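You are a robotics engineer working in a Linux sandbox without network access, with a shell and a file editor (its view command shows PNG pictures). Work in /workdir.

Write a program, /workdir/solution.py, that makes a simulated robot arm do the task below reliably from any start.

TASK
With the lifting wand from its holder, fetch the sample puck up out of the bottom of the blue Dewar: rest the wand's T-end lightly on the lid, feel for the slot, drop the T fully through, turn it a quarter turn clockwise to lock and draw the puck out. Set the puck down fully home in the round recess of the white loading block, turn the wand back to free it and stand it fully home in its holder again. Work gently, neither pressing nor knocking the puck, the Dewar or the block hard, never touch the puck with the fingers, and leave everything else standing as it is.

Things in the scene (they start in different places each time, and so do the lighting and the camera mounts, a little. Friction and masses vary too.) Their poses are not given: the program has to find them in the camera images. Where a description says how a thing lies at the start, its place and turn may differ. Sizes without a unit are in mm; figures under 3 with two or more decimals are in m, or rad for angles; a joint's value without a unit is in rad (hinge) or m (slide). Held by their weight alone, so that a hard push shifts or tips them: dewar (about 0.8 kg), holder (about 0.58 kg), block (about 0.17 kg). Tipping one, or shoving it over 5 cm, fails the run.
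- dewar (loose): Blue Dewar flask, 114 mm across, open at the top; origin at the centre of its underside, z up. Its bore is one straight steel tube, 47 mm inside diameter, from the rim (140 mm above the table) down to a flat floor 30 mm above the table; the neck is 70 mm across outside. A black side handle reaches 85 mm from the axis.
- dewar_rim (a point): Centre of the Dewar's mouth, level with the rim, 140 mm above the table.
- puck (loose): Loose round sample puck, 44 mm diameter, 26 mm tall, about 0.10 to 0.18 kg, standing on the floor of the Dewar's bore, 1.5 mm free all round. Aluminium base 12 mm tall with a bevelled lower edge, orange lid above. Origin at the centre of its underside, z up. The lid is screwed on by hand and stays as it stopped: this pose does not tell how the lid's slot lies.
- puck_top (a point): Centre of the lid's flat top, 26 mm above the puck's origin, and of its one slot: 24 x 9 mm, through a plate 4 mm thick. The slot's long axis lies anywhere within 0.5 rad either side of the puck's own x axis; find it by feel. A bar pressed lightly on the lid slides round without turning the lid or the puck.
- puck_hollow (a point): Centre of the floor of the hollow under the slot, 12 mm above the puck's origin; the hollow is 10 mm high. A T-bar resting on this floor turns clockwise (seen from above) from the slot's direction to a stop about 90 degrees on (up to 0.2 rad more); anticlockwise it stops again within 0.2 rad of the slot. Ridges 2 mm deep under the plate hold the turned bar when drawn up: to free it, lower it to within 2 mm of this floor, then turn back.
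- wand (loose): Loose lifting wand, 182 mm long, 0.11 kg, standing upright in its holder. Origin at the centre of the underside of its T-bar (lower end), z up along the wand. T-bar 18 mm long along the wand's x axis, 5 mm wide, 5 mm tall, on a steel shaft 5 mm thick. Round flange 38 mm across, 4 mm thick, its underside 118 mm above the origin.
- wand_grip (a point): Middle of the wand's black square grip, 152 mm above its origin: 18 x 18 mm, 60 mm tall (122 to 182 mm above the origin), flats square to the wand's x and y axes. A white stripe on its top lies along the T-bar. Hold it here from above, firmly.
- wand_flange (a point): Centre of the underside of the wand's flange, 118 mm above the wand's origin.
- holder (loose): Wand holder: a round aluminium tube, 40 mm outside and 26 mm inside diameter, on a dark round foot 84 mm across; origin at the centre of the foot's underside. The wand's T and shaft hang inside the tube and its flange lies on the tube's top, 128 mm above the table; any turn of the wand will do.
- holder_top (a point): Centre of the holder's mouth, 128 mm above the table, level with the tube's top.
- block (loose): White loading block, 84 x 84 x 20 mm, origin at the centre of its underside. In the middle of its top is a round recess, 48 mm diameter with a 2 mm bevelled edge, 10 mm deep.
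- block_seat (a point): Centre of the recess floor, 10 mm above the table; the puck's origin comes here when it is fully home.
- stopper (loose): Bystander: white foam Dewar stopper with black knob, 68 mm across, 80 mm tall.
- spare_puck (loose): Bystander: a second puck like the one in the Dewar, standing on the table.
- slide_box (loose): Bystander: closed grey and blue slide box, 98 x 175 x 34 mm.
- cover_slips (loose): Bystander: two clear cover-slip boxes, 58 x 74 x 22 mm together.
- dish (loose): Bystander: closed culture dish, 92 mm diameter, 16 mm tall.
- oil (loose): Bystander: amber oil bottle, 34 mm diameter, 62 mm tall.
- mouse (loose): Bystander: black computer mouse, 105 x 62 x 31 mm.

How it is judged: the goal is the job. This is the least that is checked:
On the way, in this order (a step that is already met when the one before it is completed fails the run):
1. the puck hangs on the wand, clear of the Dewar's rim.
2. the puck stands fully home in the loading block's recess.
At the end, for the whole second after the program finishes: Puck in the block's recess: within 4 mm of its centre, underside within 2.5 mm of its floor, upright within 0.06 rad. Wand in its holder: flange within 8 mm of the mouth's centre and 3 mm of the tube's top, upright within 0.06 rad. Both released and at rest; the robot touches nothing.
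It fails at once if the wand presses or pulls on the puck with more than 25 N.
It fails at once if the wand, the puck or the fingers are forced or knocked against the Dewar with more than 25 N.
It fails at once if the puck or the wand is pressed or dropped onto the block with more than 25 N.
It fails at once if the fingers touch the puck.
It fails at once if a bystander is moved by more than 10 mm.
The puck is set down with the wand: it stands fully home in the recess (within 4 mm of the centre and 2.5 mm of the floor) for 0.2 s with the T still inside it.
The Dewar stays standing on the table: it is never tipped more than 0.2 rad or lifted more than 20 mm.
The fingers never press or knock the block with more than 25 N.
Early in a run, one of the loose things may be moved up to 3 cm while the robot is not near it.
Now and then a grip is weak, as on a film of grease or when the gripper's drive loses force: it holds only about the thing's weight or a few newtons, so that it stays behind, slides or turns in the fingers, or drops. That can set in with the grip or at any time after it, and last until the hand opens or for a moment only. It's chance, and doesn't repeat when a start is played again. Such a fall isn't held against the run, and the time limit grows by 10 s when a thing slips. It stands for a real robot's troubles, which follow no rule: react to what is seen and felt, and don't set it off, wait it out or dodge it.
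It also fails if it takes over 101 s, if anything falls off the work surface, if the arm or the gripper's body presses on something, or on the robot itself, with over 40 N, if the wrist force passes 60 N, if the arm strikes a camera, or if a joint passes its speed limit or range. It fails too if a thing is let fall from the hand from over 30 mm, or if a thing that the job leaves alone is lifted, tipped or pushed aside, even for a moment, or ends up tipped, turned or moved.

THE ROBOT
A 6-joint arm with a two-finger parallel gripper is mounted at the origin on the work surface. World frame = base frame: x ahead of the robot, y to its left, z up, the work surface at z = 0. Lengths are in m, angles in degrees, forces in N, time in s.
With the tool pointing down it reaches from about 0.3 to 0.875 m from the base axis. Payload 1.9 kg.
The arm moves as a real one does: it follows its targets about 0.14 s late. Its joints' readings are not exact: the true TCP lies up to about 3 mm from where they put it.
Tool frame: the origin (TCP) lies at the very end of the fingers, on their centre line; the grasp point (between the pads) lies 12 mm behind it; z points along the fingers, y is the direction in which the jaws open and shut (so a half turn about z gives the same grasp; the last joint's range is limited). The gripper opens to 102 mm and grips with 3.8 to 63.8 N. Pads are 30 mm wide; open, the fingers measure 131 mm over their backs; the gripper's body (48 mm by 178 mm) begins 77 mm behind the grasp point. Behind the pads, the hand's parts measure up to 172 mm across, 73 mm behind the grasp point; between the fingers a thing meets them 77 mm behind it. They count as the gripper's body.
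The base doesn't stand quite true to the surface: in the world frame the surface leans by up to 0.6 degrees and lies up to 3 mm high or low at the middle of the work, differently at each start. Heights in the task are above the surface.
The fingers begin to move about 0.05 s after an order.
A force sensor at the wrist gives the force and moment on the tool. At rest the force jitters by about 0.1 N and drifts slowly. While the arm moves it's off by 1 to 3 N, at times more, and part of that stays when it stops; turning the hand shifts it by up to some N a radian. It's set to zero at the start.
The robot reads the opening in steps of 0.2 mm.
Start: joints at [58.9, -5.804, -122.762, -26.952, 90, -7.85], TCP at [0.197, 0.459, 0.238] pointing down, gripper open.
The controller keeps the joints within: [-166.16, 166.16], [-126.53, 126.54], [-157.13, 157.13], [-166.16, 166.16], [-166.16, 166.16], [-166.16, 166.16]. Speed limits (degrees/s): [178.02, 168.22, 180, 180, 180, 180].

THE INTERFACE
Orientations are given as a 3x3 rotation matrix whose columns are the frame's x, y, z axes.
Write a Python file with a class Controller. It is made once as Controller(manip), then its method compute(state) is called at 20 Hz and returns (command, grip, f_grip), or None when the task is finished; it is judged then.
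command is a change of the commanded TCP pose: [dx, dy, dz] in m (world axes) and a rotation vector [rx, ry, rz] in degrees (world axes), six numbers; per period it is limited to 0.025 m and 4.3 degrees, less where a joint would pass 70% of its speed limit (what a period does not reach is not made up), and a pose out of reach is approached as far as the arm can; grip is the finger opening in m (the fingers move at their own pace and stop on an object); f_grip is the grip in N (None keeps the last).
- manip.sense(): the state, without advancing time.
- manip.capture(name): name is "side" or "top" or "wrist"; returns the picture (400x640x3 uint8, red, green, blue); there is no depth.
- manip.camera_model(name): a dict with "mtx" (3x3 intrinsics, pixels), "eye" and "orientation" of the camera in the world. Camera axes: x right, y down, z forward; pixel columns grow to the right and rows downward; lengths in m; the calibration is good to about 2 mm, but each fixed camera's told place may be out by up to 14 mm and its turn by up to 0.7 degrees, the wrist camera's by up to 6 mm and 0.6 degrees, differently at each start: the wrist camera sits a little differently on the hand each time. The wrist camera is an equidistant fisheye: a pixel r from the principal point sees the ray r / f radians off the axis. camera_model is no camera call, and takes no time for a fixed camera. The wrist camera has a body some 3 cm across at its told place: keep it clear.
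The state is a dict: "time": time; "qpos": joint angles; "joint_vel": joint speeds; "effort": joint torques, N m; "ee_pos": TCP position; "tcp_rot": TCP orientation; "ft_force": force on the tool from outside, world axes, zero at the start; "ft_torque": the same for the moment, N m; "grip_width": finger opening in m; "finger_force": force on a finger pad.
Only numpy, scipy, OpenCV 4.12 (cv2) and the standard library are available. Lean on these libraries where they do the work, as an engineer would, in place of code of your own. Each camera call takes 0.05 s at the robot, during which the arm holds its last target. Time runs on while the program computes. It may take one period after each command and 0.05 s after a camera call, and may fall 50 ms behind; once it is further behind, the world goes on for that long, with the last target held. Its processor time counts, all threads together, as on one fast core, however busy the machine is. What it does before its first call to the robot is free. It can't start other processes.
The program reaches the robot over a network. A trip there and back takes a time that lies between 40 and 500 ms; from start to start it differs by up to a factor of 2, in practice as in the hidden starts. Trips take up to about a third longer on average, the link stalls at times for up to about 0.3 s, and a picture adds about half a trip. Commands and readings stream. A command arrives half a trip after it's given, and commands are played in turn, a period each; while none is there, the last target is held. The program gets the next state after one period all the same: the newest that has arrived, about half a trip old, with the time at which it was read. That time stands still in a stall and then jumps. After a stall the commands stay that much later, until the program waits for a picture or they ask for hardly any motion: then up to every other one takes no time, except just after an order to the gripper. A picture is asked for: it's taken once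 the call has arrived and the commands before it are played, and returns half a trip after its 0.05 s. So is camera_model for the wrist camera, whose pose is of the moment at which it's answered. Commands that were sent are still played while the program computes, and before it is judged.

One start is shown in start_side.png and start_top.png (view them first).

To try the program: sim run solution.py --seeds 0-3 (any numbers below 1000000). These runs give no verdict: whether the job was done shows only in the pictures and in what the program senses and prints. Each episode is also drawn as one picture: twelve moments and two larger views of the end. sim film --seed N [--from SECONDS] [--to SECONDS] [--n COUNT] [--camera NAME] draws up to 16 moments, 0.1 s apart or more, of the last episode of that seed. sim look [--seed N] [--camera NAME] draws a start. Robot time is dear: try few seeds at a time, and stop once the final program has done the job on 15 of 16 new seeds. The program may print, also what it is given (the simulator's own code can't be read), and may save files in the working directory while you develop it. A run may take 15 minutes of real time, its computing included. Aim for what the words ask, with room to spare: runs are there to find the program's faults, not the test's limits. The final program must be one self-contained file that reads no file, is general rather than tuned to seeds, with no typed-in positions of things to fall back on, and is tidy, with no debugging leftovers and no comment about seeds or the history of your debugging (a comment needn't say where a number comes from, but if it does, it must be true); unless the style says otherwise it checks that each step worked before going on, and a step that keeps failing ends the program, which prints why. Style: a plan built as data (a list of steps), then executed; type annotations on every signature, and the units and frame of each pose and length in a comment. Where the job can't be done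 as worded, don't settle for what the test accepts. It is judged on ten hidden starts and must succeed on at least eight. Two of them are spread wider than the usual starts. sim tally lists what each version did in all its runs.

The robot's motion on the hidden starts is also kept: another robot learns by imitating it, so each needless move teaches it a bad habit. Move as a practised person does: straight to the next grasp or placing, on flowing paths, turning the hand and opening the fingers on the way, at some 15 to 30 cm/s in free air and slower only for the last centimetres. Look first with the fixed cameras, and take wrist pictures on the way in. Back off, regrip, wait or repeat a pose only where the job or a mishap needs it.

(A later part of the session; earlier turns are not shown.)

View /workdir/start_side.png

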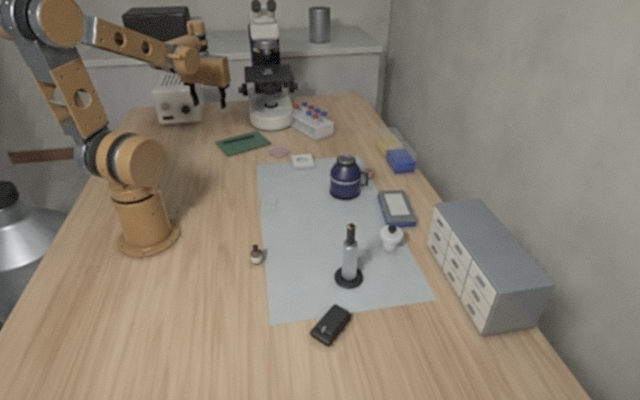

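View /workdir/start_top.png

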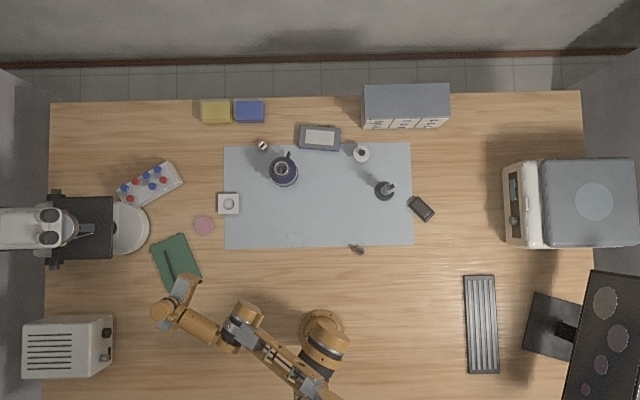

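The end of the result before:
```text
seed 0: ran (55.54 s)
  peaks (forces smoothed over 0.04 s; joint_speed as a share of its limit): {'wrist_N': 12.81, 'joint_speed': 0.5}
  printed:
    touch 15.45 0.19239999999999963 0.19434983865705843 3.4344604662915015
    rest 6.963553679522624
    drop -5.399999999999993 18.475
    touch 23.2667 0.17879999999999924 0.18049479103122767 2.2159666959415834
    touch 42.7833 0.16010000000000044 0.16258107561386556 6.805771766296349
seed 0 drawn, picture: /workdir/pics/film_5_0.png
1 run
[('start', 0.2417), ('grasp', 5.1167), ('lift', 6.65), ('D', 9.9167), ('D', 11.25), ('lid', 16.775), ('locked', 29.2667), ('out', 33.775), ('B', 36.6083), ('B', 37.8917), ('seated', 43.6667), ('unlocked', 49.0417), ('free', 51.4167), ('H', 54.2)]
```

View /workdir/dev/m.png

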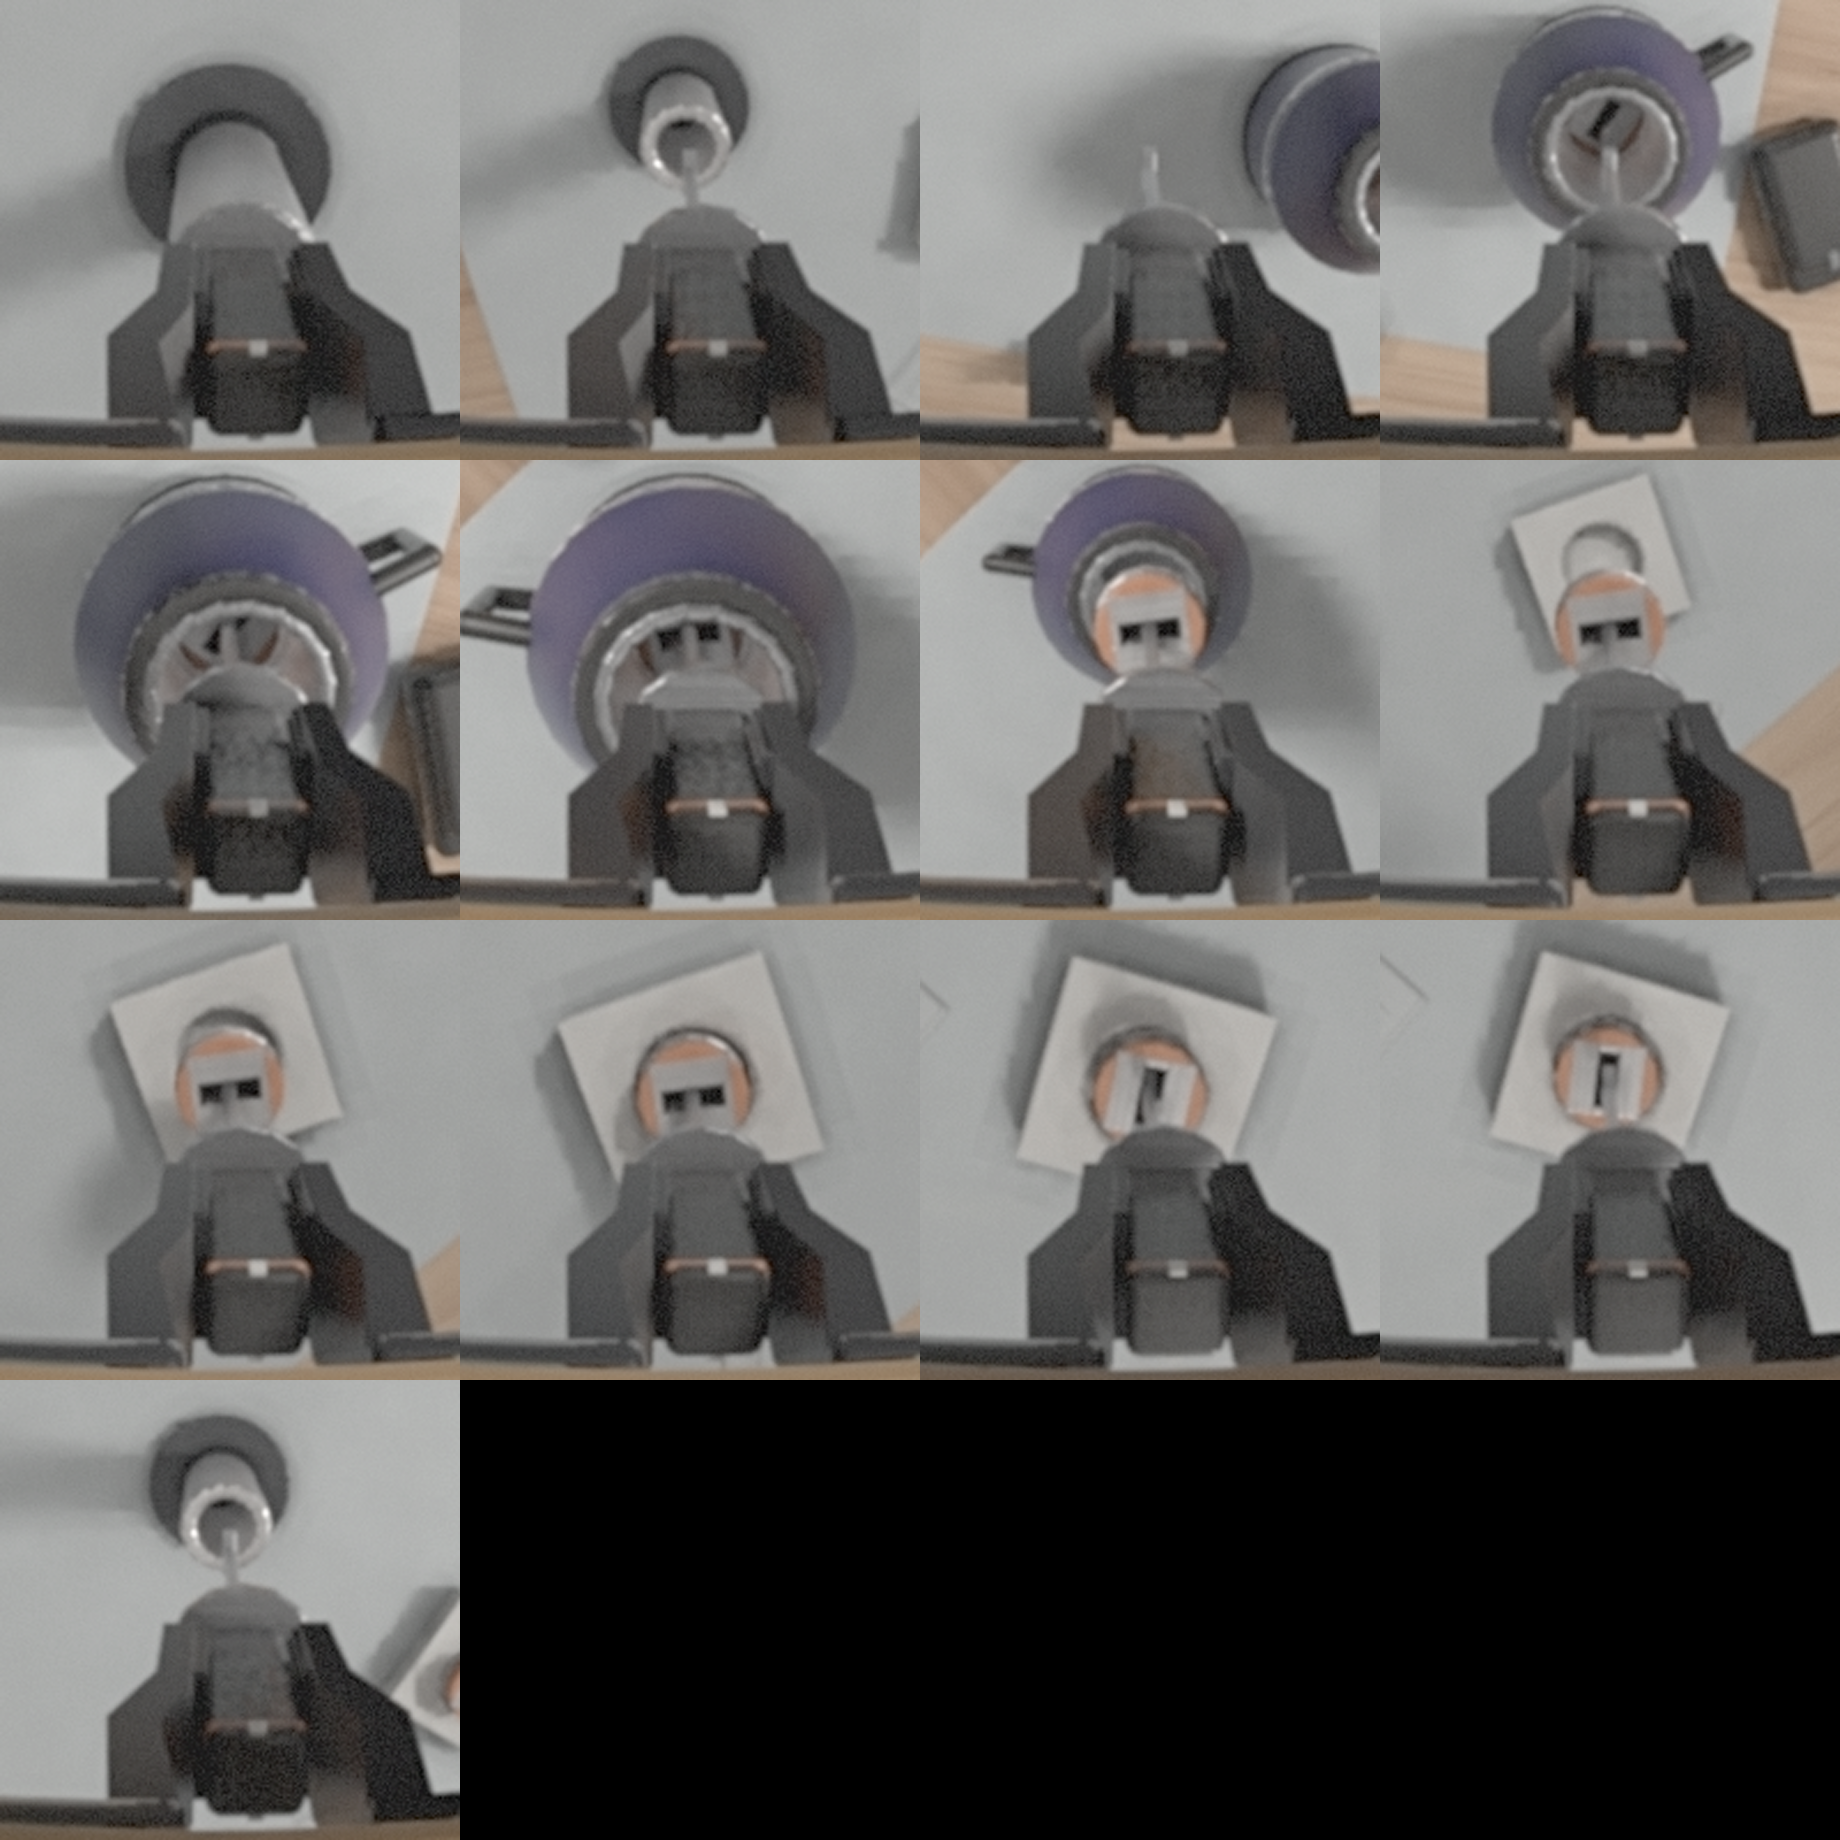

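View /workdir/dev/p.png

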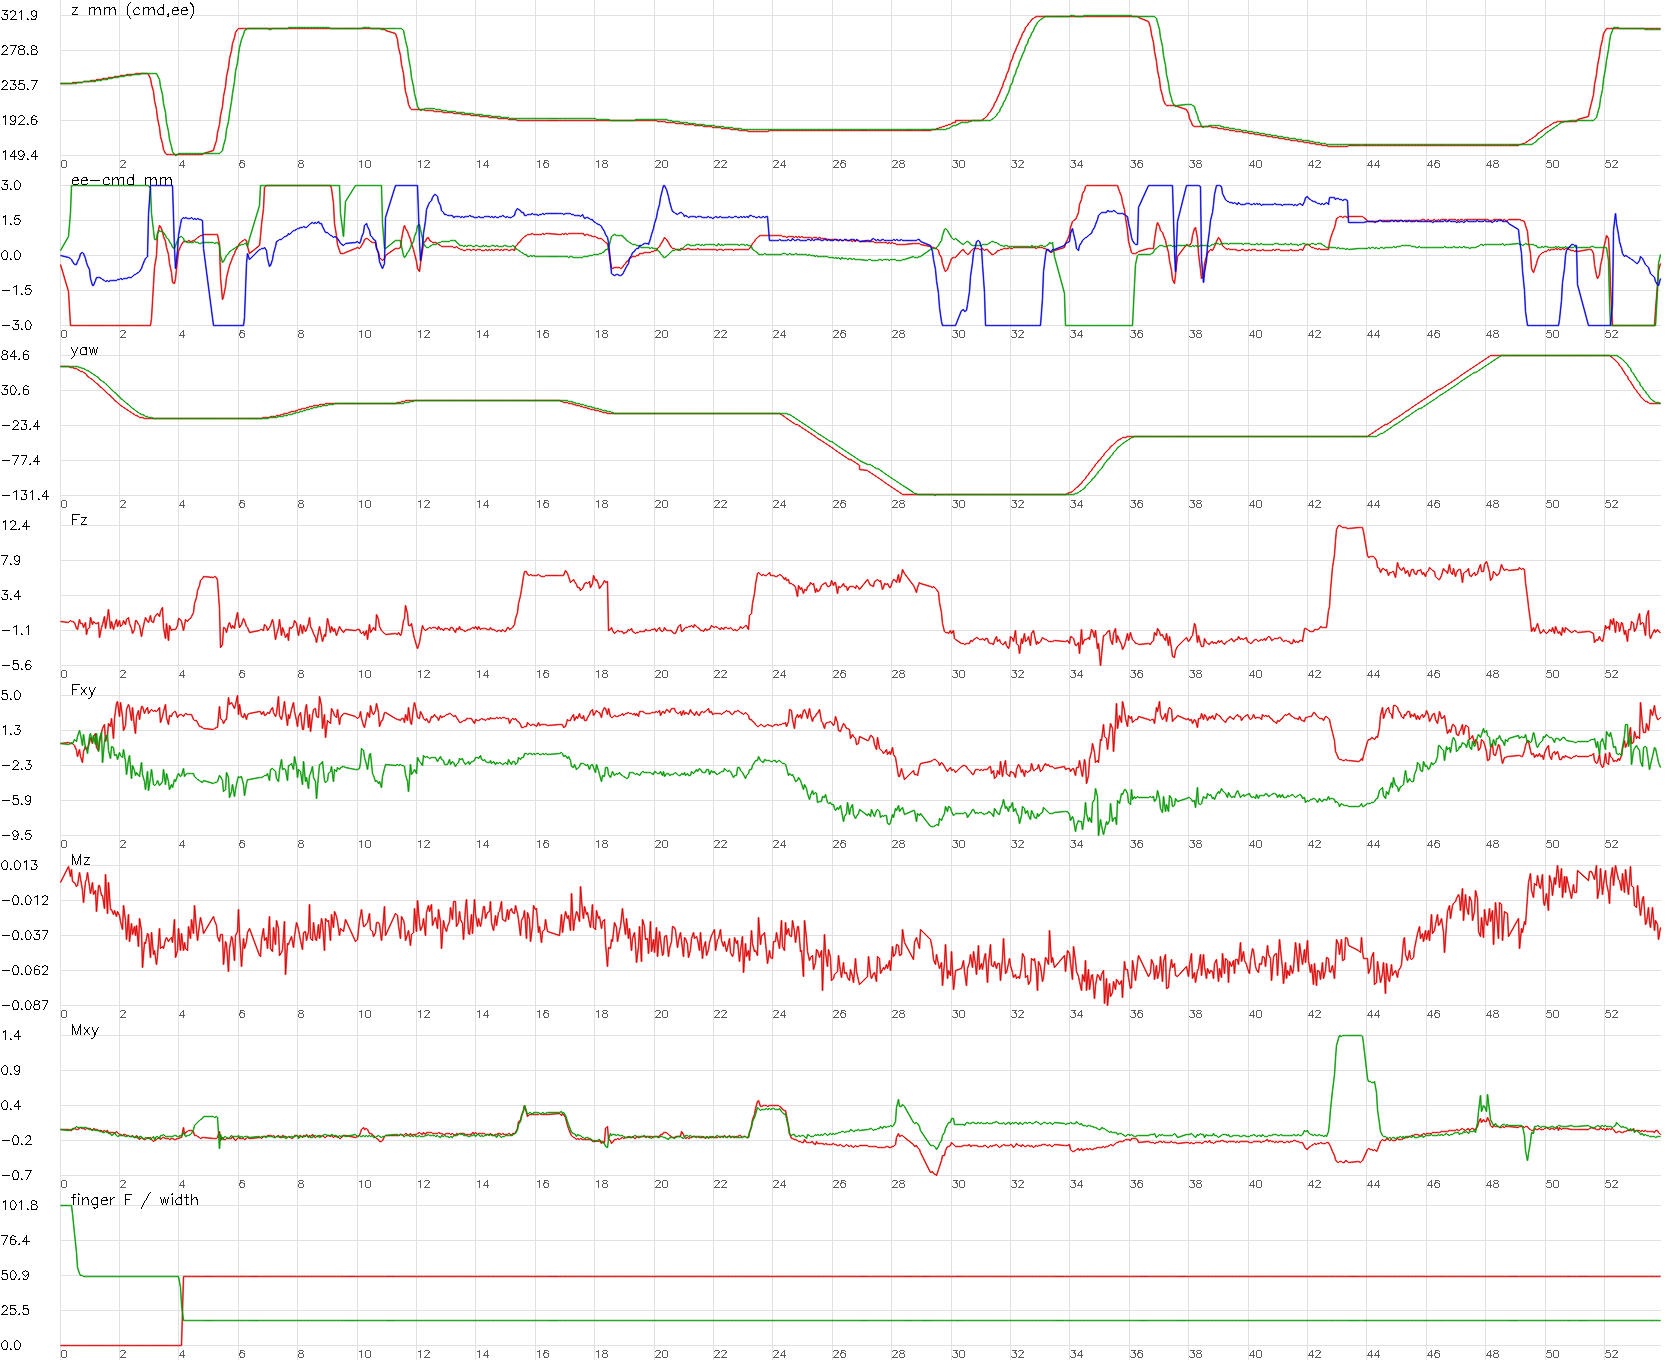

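```bash
cd /workdir; cat > dev/t2.py <<'E'
import sys; sys.path.insert(0,'dev')
from vis import *
np.set_printoptions(precision=2,suppress=True,linewidth=170)
d=pickle.load(open('data/e3.pkl','rb'));P=d['pics']
e,R,x,q=mount(*P[0][1:4]); I=[]
for i in (2,4,8):
    v=View(P[i][1],P[i][2]['mtx'],e,R); z0=.1415
    W=[circle(np.array([0,0,z0-.122]),.019)[0],circle(np.array([0,0,z0-.118]),.019)[0],rect(np.array([0,0,z0-.182]),.018,.018,0)[0],rect(np.array([0,0,z0]),.018,.005,0,3)[0]]
    v.dbg=[(v.proj(W[0]),v.proj(W[1])),(v.proj(W[2]),v.proj(W[3]))]
    I.append(show(v,np.array([0,0,.01]),80,4))
tile(I,3)
for l in d['log']:
    s=l[0]
    if 9<s['time']<9.9 or 10.3<s['time']<11.1 or 14.9<s['time']<15.9 or 18.1<s['time']<18.9 or 41.5<s['time']<43.3: print('%.3f'%s['time'],l[1]*1e3,(s['ee_pos']-l[1])*1e3,s['ft_force'],np.round(np.abs(s['joint_vel']).max(),2))
E
python3 dev/t2.py
```

View /workdir/dev/m.png

```text
9.042 [ 523.79 -177.81  305.  ] [ 4.43 30.71  0.92] [ 2.22 -3.1  -0.15] 22.68
9.100 [ 523.28 -180.82  305.  ] [ 3.53 25.68  0.84] [ 2.06 -2.99 -1.36] 20.43
9.150 [ 522.9  -183.01  305.  ] [ 2.83 21.62  0.84] [ 3.54 -2.41 -0.62] 18.4
9.192 [ 522.68 -184.35  305.  ] [ 2.2  18.29  0.74] [ 3.17 -3.98 -1.29] 16.55
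9.250 [ 522.6 -184.8  305. ] [ 1.37 13.02  0.77] [ 2.89 -2.72 -0.89] 13.94
9.300 [ 522.6 -184.8  305. ] [0.85 8.98 0.77] [ 2.66 -2.98 -1.74] 11.56
9.350 [ 522.6 -184.8  305. ] [0.47 5.79 0.69] [ 3.51 -2.54 -1.45] 9.1
9.400 [ 522.6 -184.8  305. ] [0.2  3.37 0.58] [ 1.91 -2.77 -0.6 ] 6.57
9.450 [ 522.6 -184.8  305. ] [0.05 1.8  0.48] [ 2.65 -2.51 -0.84] 4.06
9.450 [ 522.6 -184.8  305. ] [0.05 1.8  0.48] [ 2.65 -2.51 -0.84] 4.06
9.550 [ 522.6 -184.8  305. ] [0.05 0.78 0.41] [ 3.02 -2.43 -1.44] 1.14
9.600 [ 522.6  -186.33  305.  ] [0.1  2.31 0.47] [ 3.09 -2.48 -1.  ] 0.44
10.317 [ 522.6  -262.56  305.  ] [ 0.72 60.76  1.36] [ 2.64 -2.25 -1.14] 15.64
10.367 [ 522.6  -273.69  305.  ] [ 0.7  62.34  1.22] [ 3.14 -2.78 -2.3 ] 18.44
10.417 [ 522.6  -283.75  305.  ] [ 0.63 61.55  1.04] [ 2.67 -1.16 -0.32] 19.97
10.467 [ 522.6  -292.32  305.  ] [ 0.58 58.48  0.83] [ 3.93 -1.1  -1.37] 20.58
10.517 [ 522.6  -298.97  305.  ] [ 0.54 53.11  0.74] [ 3.02 -3.12 -1.02] 20.42
10.567 [ 522.6  -303.27  305.  ] [ 0.52 45.42  0.67] [ 2.99 -3.32 -0.82] 19.65
10.608 [ 522.6 -304.8  305. ] [ 0.52 37.32  0.63] [ 3.41 -4.02 -1.11] 18.45
10.667 [ 522.6 -304.8  305. ] [ 0.29 24.91  0.34] [ 4.04 -3.9   0.84] 16.05
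10.708 [ 522.6 -304.8  305. ] [ 0.11 17.27  0.08] [ 3.14 -4.16  0.28] 13.94
10.767 [ 522.6 -304.8  305. ] [-0.09  8.65 -0.28] [ 1.74 -4.03 -0.58] 10.44
10.817 [ 522.6 -304.8  305. ] [-0.21  3.67 -0.48] [ 2.37 -4.62 -1.09] 6.65
10.858 [ 522.6 -304.8  305. ] [-0.24  1.36 -0.6 ] [ 2.33 -3.44 -1.32] 3.59
10.917 [ 522.6 -304.8  305. ] [-0.16  0.32 -0.38] [ 3.13 -2.65 -1.54] 1.65
10.958 [ 522.6  -304.8   303.32] [-0.04  0.26  1.62] [ 3.13 -2.21 -1.64] 0.86
14.950 [ 522.6 -304.8  194.2] [0.22 0.4  1.64] [ 2.61 -2.07 -1.27] 0.66
15.000 [ 522.6 -304.8  194. ] [0.22 0.42 1.61] [ 2.5  -2.06 -1.29] 0.59
15.050 [ 522.6 -304.8  193.8] [0.23 0.36 1.64] [ 2.55 -2.19 -0.81] 0.68
15.100 [ 522.6 -304.8  193.6] [0.21 0.37 1.63] [ 2.58 -1.71 -0.78] 0.76
15.150 [ 522.6 -304.8  193.4] [0.19 0.37 1.6 ] [ 2.04 -1.89 -1.04] 0.66
15.200 [ 522.6 -304.8  193.2] [0.22 0.37 1.62] [ 2.42 -2.26 -0.87] 0.61
15.250 [ 522.6 -304.8  193. ] [0.22 0.39 1.63] [ 2.59 -1.94 -0.82] 0.62
15.292 [ 522.6 -304.8  192.8] [0.21 0.38 1.69] [ 2.44 -1.86 -0.32] 0.84
15.350 [ 522.6 -304.8  192.6] [0.36 0.29 1.86] [ 2.5  -2.26  0.37] 0.89
15.400 [ 522.6 -304.8  192.4] [0.44 0.22 2.01] [ 2.24 -1.97  1.18] 0.67
15.450 [ 522.6 -304.8  192.4] [0.52 0.21 1.95] [ 2.18 -1.45  2.31] 0.82
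15.500 [ 522.6 -304.8  192.4] [0.6  0.16 1.89] [ 1.89 -1.73  3.28] 0.72
15.542 [ 522.6 -304.8  192.4] [0.65 0.1  1.84] [ 1.57 -1.52  4.1 ] 0.84
15.600 [ 522.6 -304.8  192.4] [0.77 0.05 1.81] [ 1.58 -1.46  5.78] 0.72
15.650 [ 522.6 -304.8  192.4] [0.81 0.04 1.71] [ 1.68 -1.13  6.41] 0.46
15.700 [ 522.6 -304.8  192.4] [0.82 0.01 1.69] [ 1.72 -1.11  6.41] 0.32
15.742 [ 522.6 -304.8  192.4] [ 0.87 -0.06  1.73] [ 2.13 -1.21  5.97] 0.2
15.800 [ 522.6 -304.8  192.4] [ 0.86 -0.06  1.73] [ 1.87 -1.13  5.88] 0.06
15.850 [ 522.6 -304.8  192.4] [ 0.88 -0.03  1.72] [ 1.85 -1.05  6.01] 0.1
18.125 [ 522.6 -304.8  192.4] [0.71 0.04 1.3 ] [ 3.15 -2.87  4.76] 11.99
18.175 [ 522.6 -304.8  192.4] [0.73 0.05 1.29] [ 3.17 -3.21  4.22] 12.19
18.225 [ 522.6 -304.8  192.4] [0.69 0.07 1.22] [ 2.69 -3.96  4.68] 12.08
18.275 [ 522.6 -304.8  192.4] [0.64 0.12 1.13] [ 3.3  -3.41  4.79] 12.03
18.325 [ 522.6 -304.8  192.4] [0.6  0.16 1.02] [ 3.65 -3.49  5.21] 12.08
18.375 [ 522.6 -304.8  192.4] [0.54 0.24 0.89] [ 3.57 -2.55  4.94] 12.01
18.425 [ 522.6 -304.8  192.4] [0.47 0.26 0.77] [ 2.97 -2.55  5.09] 12.03
18.475 [ 522.6 -304.8  192.4] [0.29 0.34 0.51] [ 3.57 -3.27 -1.13] 12.03
18.525 [ 522.6 -304.8  192.4] [-0.31  0.61 -0.31] [ 2.73 -3.6  -1.07] 12.0
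18.575 [ 522.6 -304.8  192.4] [-0.55  0.8  -0.79] [ 2.65 -3.21 -0.79] 11.98
18.617 [ 522.6 -304.8  192.4] [-0.56  0.82 -0.85] [ 2.65 -2.93 -1.14] 11.42
18.667 [ 522.6 -304.8  192.4] [-0.54  0.86 -0.87] [ 2.81 -3.35 -1.53] 6.75
18.725 [ 522.6 -304.8  192.4] [-0.55  0.82 -0.85] [ 2.71 -3.17 -1.24] 3.31
18.767 [ 522.6 -304.8  192.4] [-0.55  0.83 -0.85] [ 2.7  -3.29 -1.2 ] 1.79
18.825 [ 522.6 -304.8  192.4] [-0.55  0.82 -0.86] [ 2.88 -3.07 -1.3 ] 0.75
18.875 [ 522.6 -304.8  192.4] [-0.56  0.83 -0.87] [ 2.87 -3.25 -1.33] 0.37
41.542 [503.3  68.1 167.3] [0.2  0.47 2.14] [ 2.64 -5.44 -2.37] 1.2
41.592 [503.3  68.1 167. ] [0.2  0.47 2.15] [ 2.58 -5.63 -2.64] 1.26
41.642 [503.3  68.1 166.7] [0.19 0.47 2.11] [ 2.5  -5.49 -2.53] 1.16
41.692 [503.3  68.1 166.4] [0.21 0.43 2.16] [ 2.47 -5.45 -2.67] 1.19
41.742 [503.3  68.1 166.1] [0.22 0.47 2.19] [ 2.78 -5.3  -2.49] 1.27
41.792 [503.3  68.1 165.8] [0.22 0.44 2.16] [ 2.3  -5.41 -2.42] 1.13
41.842 [503.3  68.1 165.5] [0.19 0.47 2.14] [ 2.31 -5.75 -2.5 ] 1.15
41.892 [503.3  68.1 165.2] [0.34 0.48 2.31] [ 2.25 -5.64 -0.93] 1.61
41.942 [503.3  68.1 164.9] [0.47 0.47 2.46] [ 2.69 -6.18 -0.88] 1.13
41.992 [503.3  68.1 164.6] [0.46 0.47 2.49] [ 2.68 -5.91 -0.97] 1.12
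42.042 [503.3  68.1 164.3] [0.43 0.46 2.44] [ 2.72 -6.03 -1.2 ] 1.08
42.092 [503.3  68.1 164. ] [0.35 0.47 2.36] [ 2.72 -5.83 -1.32] 1.22
42.142 [503.3  68.1 163.7] [0.34 0.48 2.34] [ 2.76 -5.88 -1.33] 1.06
42.192 [503.3  68.1 163.4] [0.3  0.49 2.29] [ 3.16 -5.7  -1.33] 1.1
42.242 [503.3  68.1 163.1] [0.3  0.44 2.29] [ 3.19 -5.69 -1.07] 1.24
42.292 [503.3  68.1 162.8] [0.29 0.47 2.26] [ 2.9  -5.96 -1.04] 1.15
42.342 [503.3  68.1 162.5] [0.25 0.48 2.22] [ 2.78 -6.13 -0.96] 1.12
42.392 [503.3  68.1 162.2] [0.26 0.48 2.22] [ 2.57 -5.76 -0.92] 1.19
42.442 [503.3  68.1 161.9] [0.22 0.48 2.18] [ 2.55 -5.9  -0.67] 1.14
42.492 [503.3  68.1 161.6] [0.24 0.43 2.19] [ 2.53 -6.01 -0.8 ] 1.26
42.542 [503.3  68.1 161.3] [0.23 0.39 2.18] [ 2.36 -5.84 -0.72] 1.21
42.592 [503.3  68.1 161. ] [0.25 0.38 2.2 ] [ 2.72 -5.87 -0.77] 1.21
42.633 [503.3  68.1 160.7] [0.25 0.32 2.25] [ 2.8  -5.96 -0.73] 1.25
42.692 [503.3  68.1 160.4] [0.25 0.33 2.18] [ 2.59 -5.5   1.45] 1.62
42.742 [503.3  68.1 160.1] [0.52 0.32 2.48] [ 2.4  -5.85  1.96] 1.55
42.783 [503.3  68.1 160.1] [0.71 0.32 2.48] [ 1.9  -5.69  3.93] 1.48
42.842 [503.3  68.1 160.1] [0.95 0.32 2.46] [ 1.13 -5.76  6.86] 1.44
42.892 [503.3  68.1 160.1] [1.18 0.31 2.45] [ 0.24 -5.81  8.64] 1.4
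42.942 [503.3  68.1 160.1] [1.35 0.34 2.4 ] [-0.85 -6.14 10.32] 1.44
42.992 [503.3  68.1 160.1] [1.55 0.28 2.41] [-1.11 -6.09 11.82] 0.81
43.042 [503.3  68.1 160.1] [1.63 0.3  2.42] [-1.63 -6.26 12.32] 0.29
43.092 [503.3  68.1 160.1] [1.64 0.26 2.38] [-1.69 -6.55 12.36] 0.1
43.142 [503.3  68.1 160.1] [1.65 0.28 2.39] [-1.68 -6.24 12.2 ] 0.06
43.183 [503.3  68.1 160.1] [1.62 0.28 2.36] [-1.8  -6.4  12.09] 0.08
43.242 [503.3  68.1 160.1] [1.64 0.27 2.4 ] [-1.77 -6.45 11.99] 0.09
43.292 [503.3  68.1 160.1] [1.64 0.25 2.38] [-1.74 -6.46 12.06] 0.04
```

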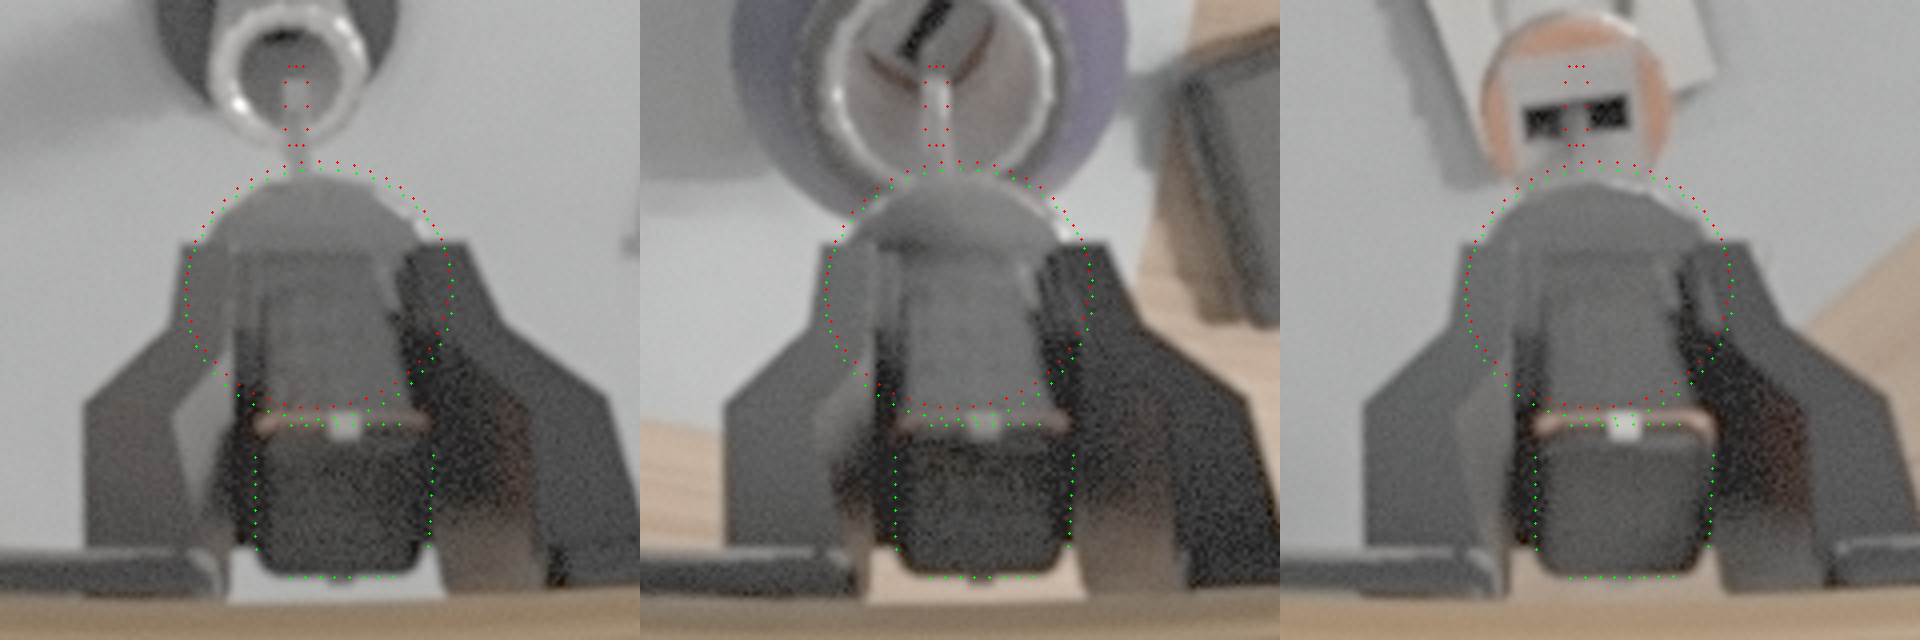

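```bash
cd /workdir; for s in $(seq 40 99); do f=$(sim look --seed $s --camera top | awk '{print $2}'); mv $f data/look/top_$s.png; done
cat > dev/c3.py <<'E'
import sys; sys.path.insert(0,'dev')
from vis import *
import glob
m=pickle.load(open(sorted(glob.glob('data/cap*'))[0],'rb'))['top_m']
class Pin(View):
    def proj(s,P):
        c=(P-s.eye)@s.R; return s.c+s.f*c[...,:2]/c[...,2:]
def smap(v,c,half,cell,shapes,faint,signed=True):
    m=int(max(np.abs(Q[:,:2]).max() for Q,_ in shapes)/cell)+2
    o,P=v.ortho(c,(round(half/cell)+m)*cell,cell); o=np.log(o+8)
    g=(cv2.Sobel(o,-1,0,1)+1j*cv2.Sobel(o,-1,1,0))/8; g=g/np.sqrt(np.abs(g)**2+faint**2)
    p=1 if signed else 2; g=g**p; F=np.dstack([g.real,g.imag]).astype(np.float32); S=[]
    for Q,T in shapes:
        k=np.zeros((2*m+1,2*m+1),complex); i=np.rint(Q[:,:2]/cell).astype(int)+m; np.add.at(k,(i[:,0],i[:,1]),(-T[:,1]+1j*T[:,0])**p/len(Q))
        S.append(cv2.matchTemplate(F,np.dstack([k.real,k.imag]).astype(np.float32),cv2.TM_CCORR))
    return np.array(S),P[m:-m,m:-m]
def join(*a): return [np.vstack(z) for z in zip(*a)]
C=np.array([.55,0,0]); T=[]; mg=[]
for s in range(100):
    img=cv2.imread(f'data/look/top_{s}.png')[...,::-1].copy(); v=Pin(img,m['mtx'],m['eye'],m['orientation']); v.f=m['mtx'][0,0]; v.g=cv2.GaussianBlur(img.astype(np.float32).mean(2),(0,0),.5)
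    t=time.process_time(); H=.6; c=.004
    a,P=smap(v,C+[0,0,.06],H,c,[circle(O,.057)],.05)
    L=np.log(img.astype(np.float32)+8); b=v.ortho(C+[0,0,.08],H,c,L[...,2]-L[...,1])[0]
    dew=a[0]+3*cv2.blur(b,(20,20)).clip(0,.15)
    a,_=smap(v,C+[0,0,.005],H,c,[circle(O,.042)],.05); a2,_=smap(v,C+[0,0,.03],H,c,[circle(O,.02,sign=-1)],.05)
    dark=np.log(v.ortho(C,H,c)[0]+8); dk=cv2.blur(dark,(40,40))-cv2.blur(dark,(17,17))
    hol=a[0]+.5*a2[0]+.5*dk.clip(None,.3)
    a,_=smap(v,C+[0,0,.02],H,c,[rect(O,.084,.084,k,10,-1) for k in range(0,90,9)],.02); a2,_=smap(v,C+[0,0,.018],H,c,[circle(O,.026)],.02)
    blk=a.max(0)+.6*a2[0]
    t=time.process_time()-t; out=''; R=np.hypot(P[...,0],P[...,1]); ok=(R>.28)&(R<.88)&(P[...,0]>.15); r=[]
    for sc,col in zip((dew,hol,blk),[(0,0,255),(255,0,0),(0,255,0)]):
        sc=np.where(ok,sc,-9); i=np.unravel_index(sc.argmax(),sc.shape); p=P[i]*[1,1,0]; D=np.linalg.norm(P[...,:2]-p[:2],axis=2)
        s2=np.where(D>.06,sc,-9); j=np.unravel_index(s2.argmax(),sc.shape)
        out+=' | %.3f %.3f  %.2f %.2f (%.2f %.2f)'%(p[0],p[1],sc[i],s2[j],*P[j][:2]); ok&=D>.07; r+=[sc[i],s2[j],*p[:2]]
        cv2.circle(img,tuple(int(x) for x in v.proj(p)),18,col,1)
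    mg.append(r)
    if min(r[0]-r[1],r[4]-r[5],r[8]-r[9])<.25: print(s,out,round(t,2))
    T.append(img[115:265,190:450,::-1])
mg=np.array(mg); print(mg.min(0).round(2),'\n',mg.max(0).round(2),t)
tile(T[:98],7)
E
python3 dev/c3.py
```

View /workdir/dev/m.png

```text
11  | 0.450 -0.136  1.15 0.55 (0.49 -0.53) | 0.586 -0.368  1.34 1.11 (0.51 -0.52) | 0.430 0.164  1.56 0.85 (0.23 0.53) 0.18
26  | 0.678 0.132  1.16 0.56 (0.52 -0.47) | 0.518 -0.240  1.35 1.15 (0.54 -0.47) | 0.682 -0.060  1.53 0.75 (0.25 0.54) 0.18
33  | 0.642 -0.276  1.18 0.79 (0.61 -0.20) | 0.550 0.344  1.25 1.10 (0.55 -0.52) | 0.558 0.020  1.56 0.86 (0.59 -0.44) 0.18
56  | 0.670 -0.276  1.16 0.66 (0.67 -0.20) | 0.554 0.328  1.27 1.12 (0.57 -0.48) | 0.622 -0.052  1.55 0.79 (0.56 0.41) 0.18
71  | 0.578 0.032  1.00 0.53 (0.47 -0.56) | 0.582 -0.436  0.95 0.84 (0.49 -0.56) | 0.438 0.256  1.55 0.69 (0.26 0.42) 0.18
74  | 0.702 -0.124  1.22 0.57 (0.73 -0.04) | 0.570 -0.336  1.32 1.10 (0.45 -0.55) | 0.574 0.228  1.55 0.86 (0.53 0.52) 0.18
78  | 0.650 0.188  1.32 0.57 (0.60 -0.58) | 0.690 -0.228  1.40 1.15 (0.63 -0.58) | 0.498 0.060  1.56 0.78 (0.17 -0.56) 0.18
80  | 0.634 0.144  1.29 0.61 (0.59 -0.50) | 0.518 -0.424  1.23 1.10 (0.61 -0.50) | 0.626 -0.120  1.55 0.80 (0.59 0.41) 0.18
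81  | 0.598 -0.348  1.00 0.58 (0.49 -0.53) | 0.494 0.356  1.19 1.07 (0.51 -0.54) | 0.598 -0.084  1.53 0.70 (0.75 0.40) 0.18
89  | 0.406 -0.232  1.16 0.62 (0.44 -0.16) | 0.646 0.304  1.30 1.05 (0.60 -0.51) | 0.526 -0.024  1.57 0.80 (0.57 0.44) 0.19
90  | 0.486 -0.364  0.68 0.61 (0.47 -0.48) | 0.458 0.024  1.60 0.95 (0.46 -0.50) | 0.482 0.308  1.49 0.77 (0.22 0.56) 0.18
95  | 0.614 -0.012  1.32 0.68 (0.45 -0.50) | 0.634 -0.324  1.21 0.97 (0.44 -0.52) | 0.530 0.264  1.56 0.78 (0.83 -0.04) 0.18
99  | 0.646 0.312  1.17 0.62 (0.54 -0.43) | 0.466 -0.352  1.22 1.11 (0.53 -0.44) | 0.598 -0.016  1.54 0.89 (0.58 0.48) 0.18
[ 0.68  0.47  0.4  -0.38  0.95  0.84  0.41 -0.44  1.44  0.68  0.38 -0.4 ] 
 [1.39 0.79 0.73 0.37 1.63 1.15 0.71 0.42 1.57 0.99 0.71 0.4 ] 0.17641997599999826
```

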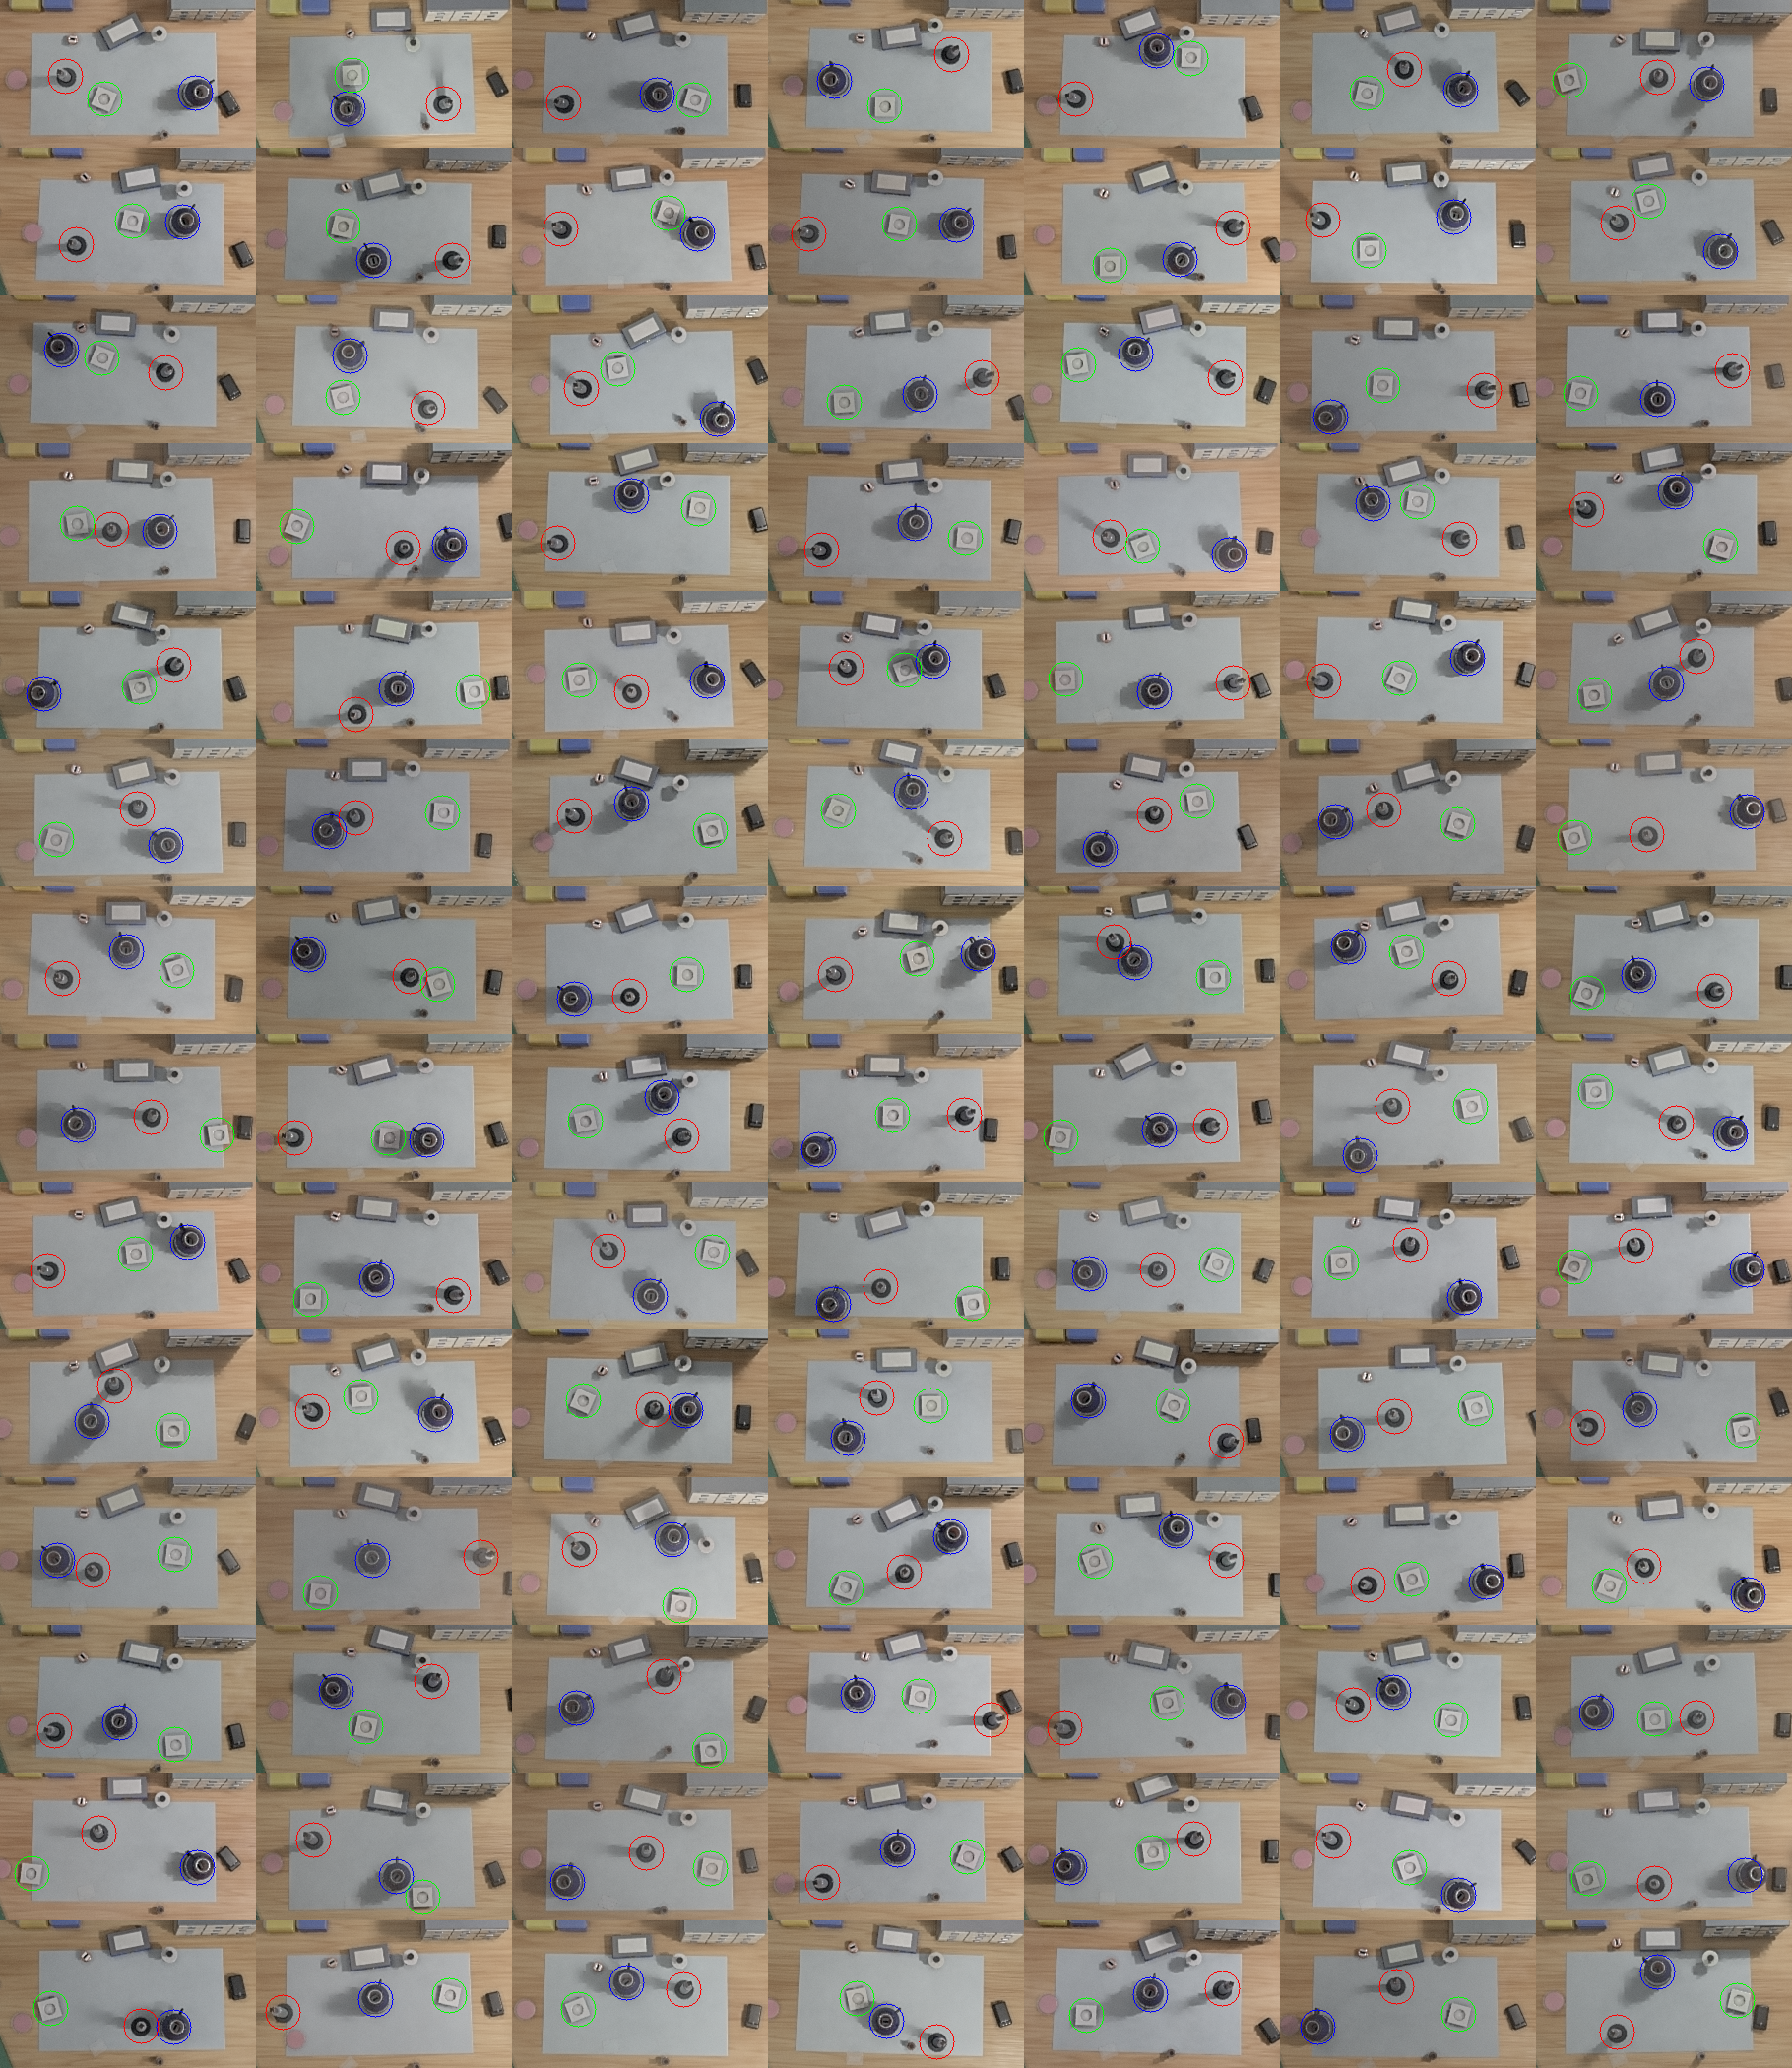

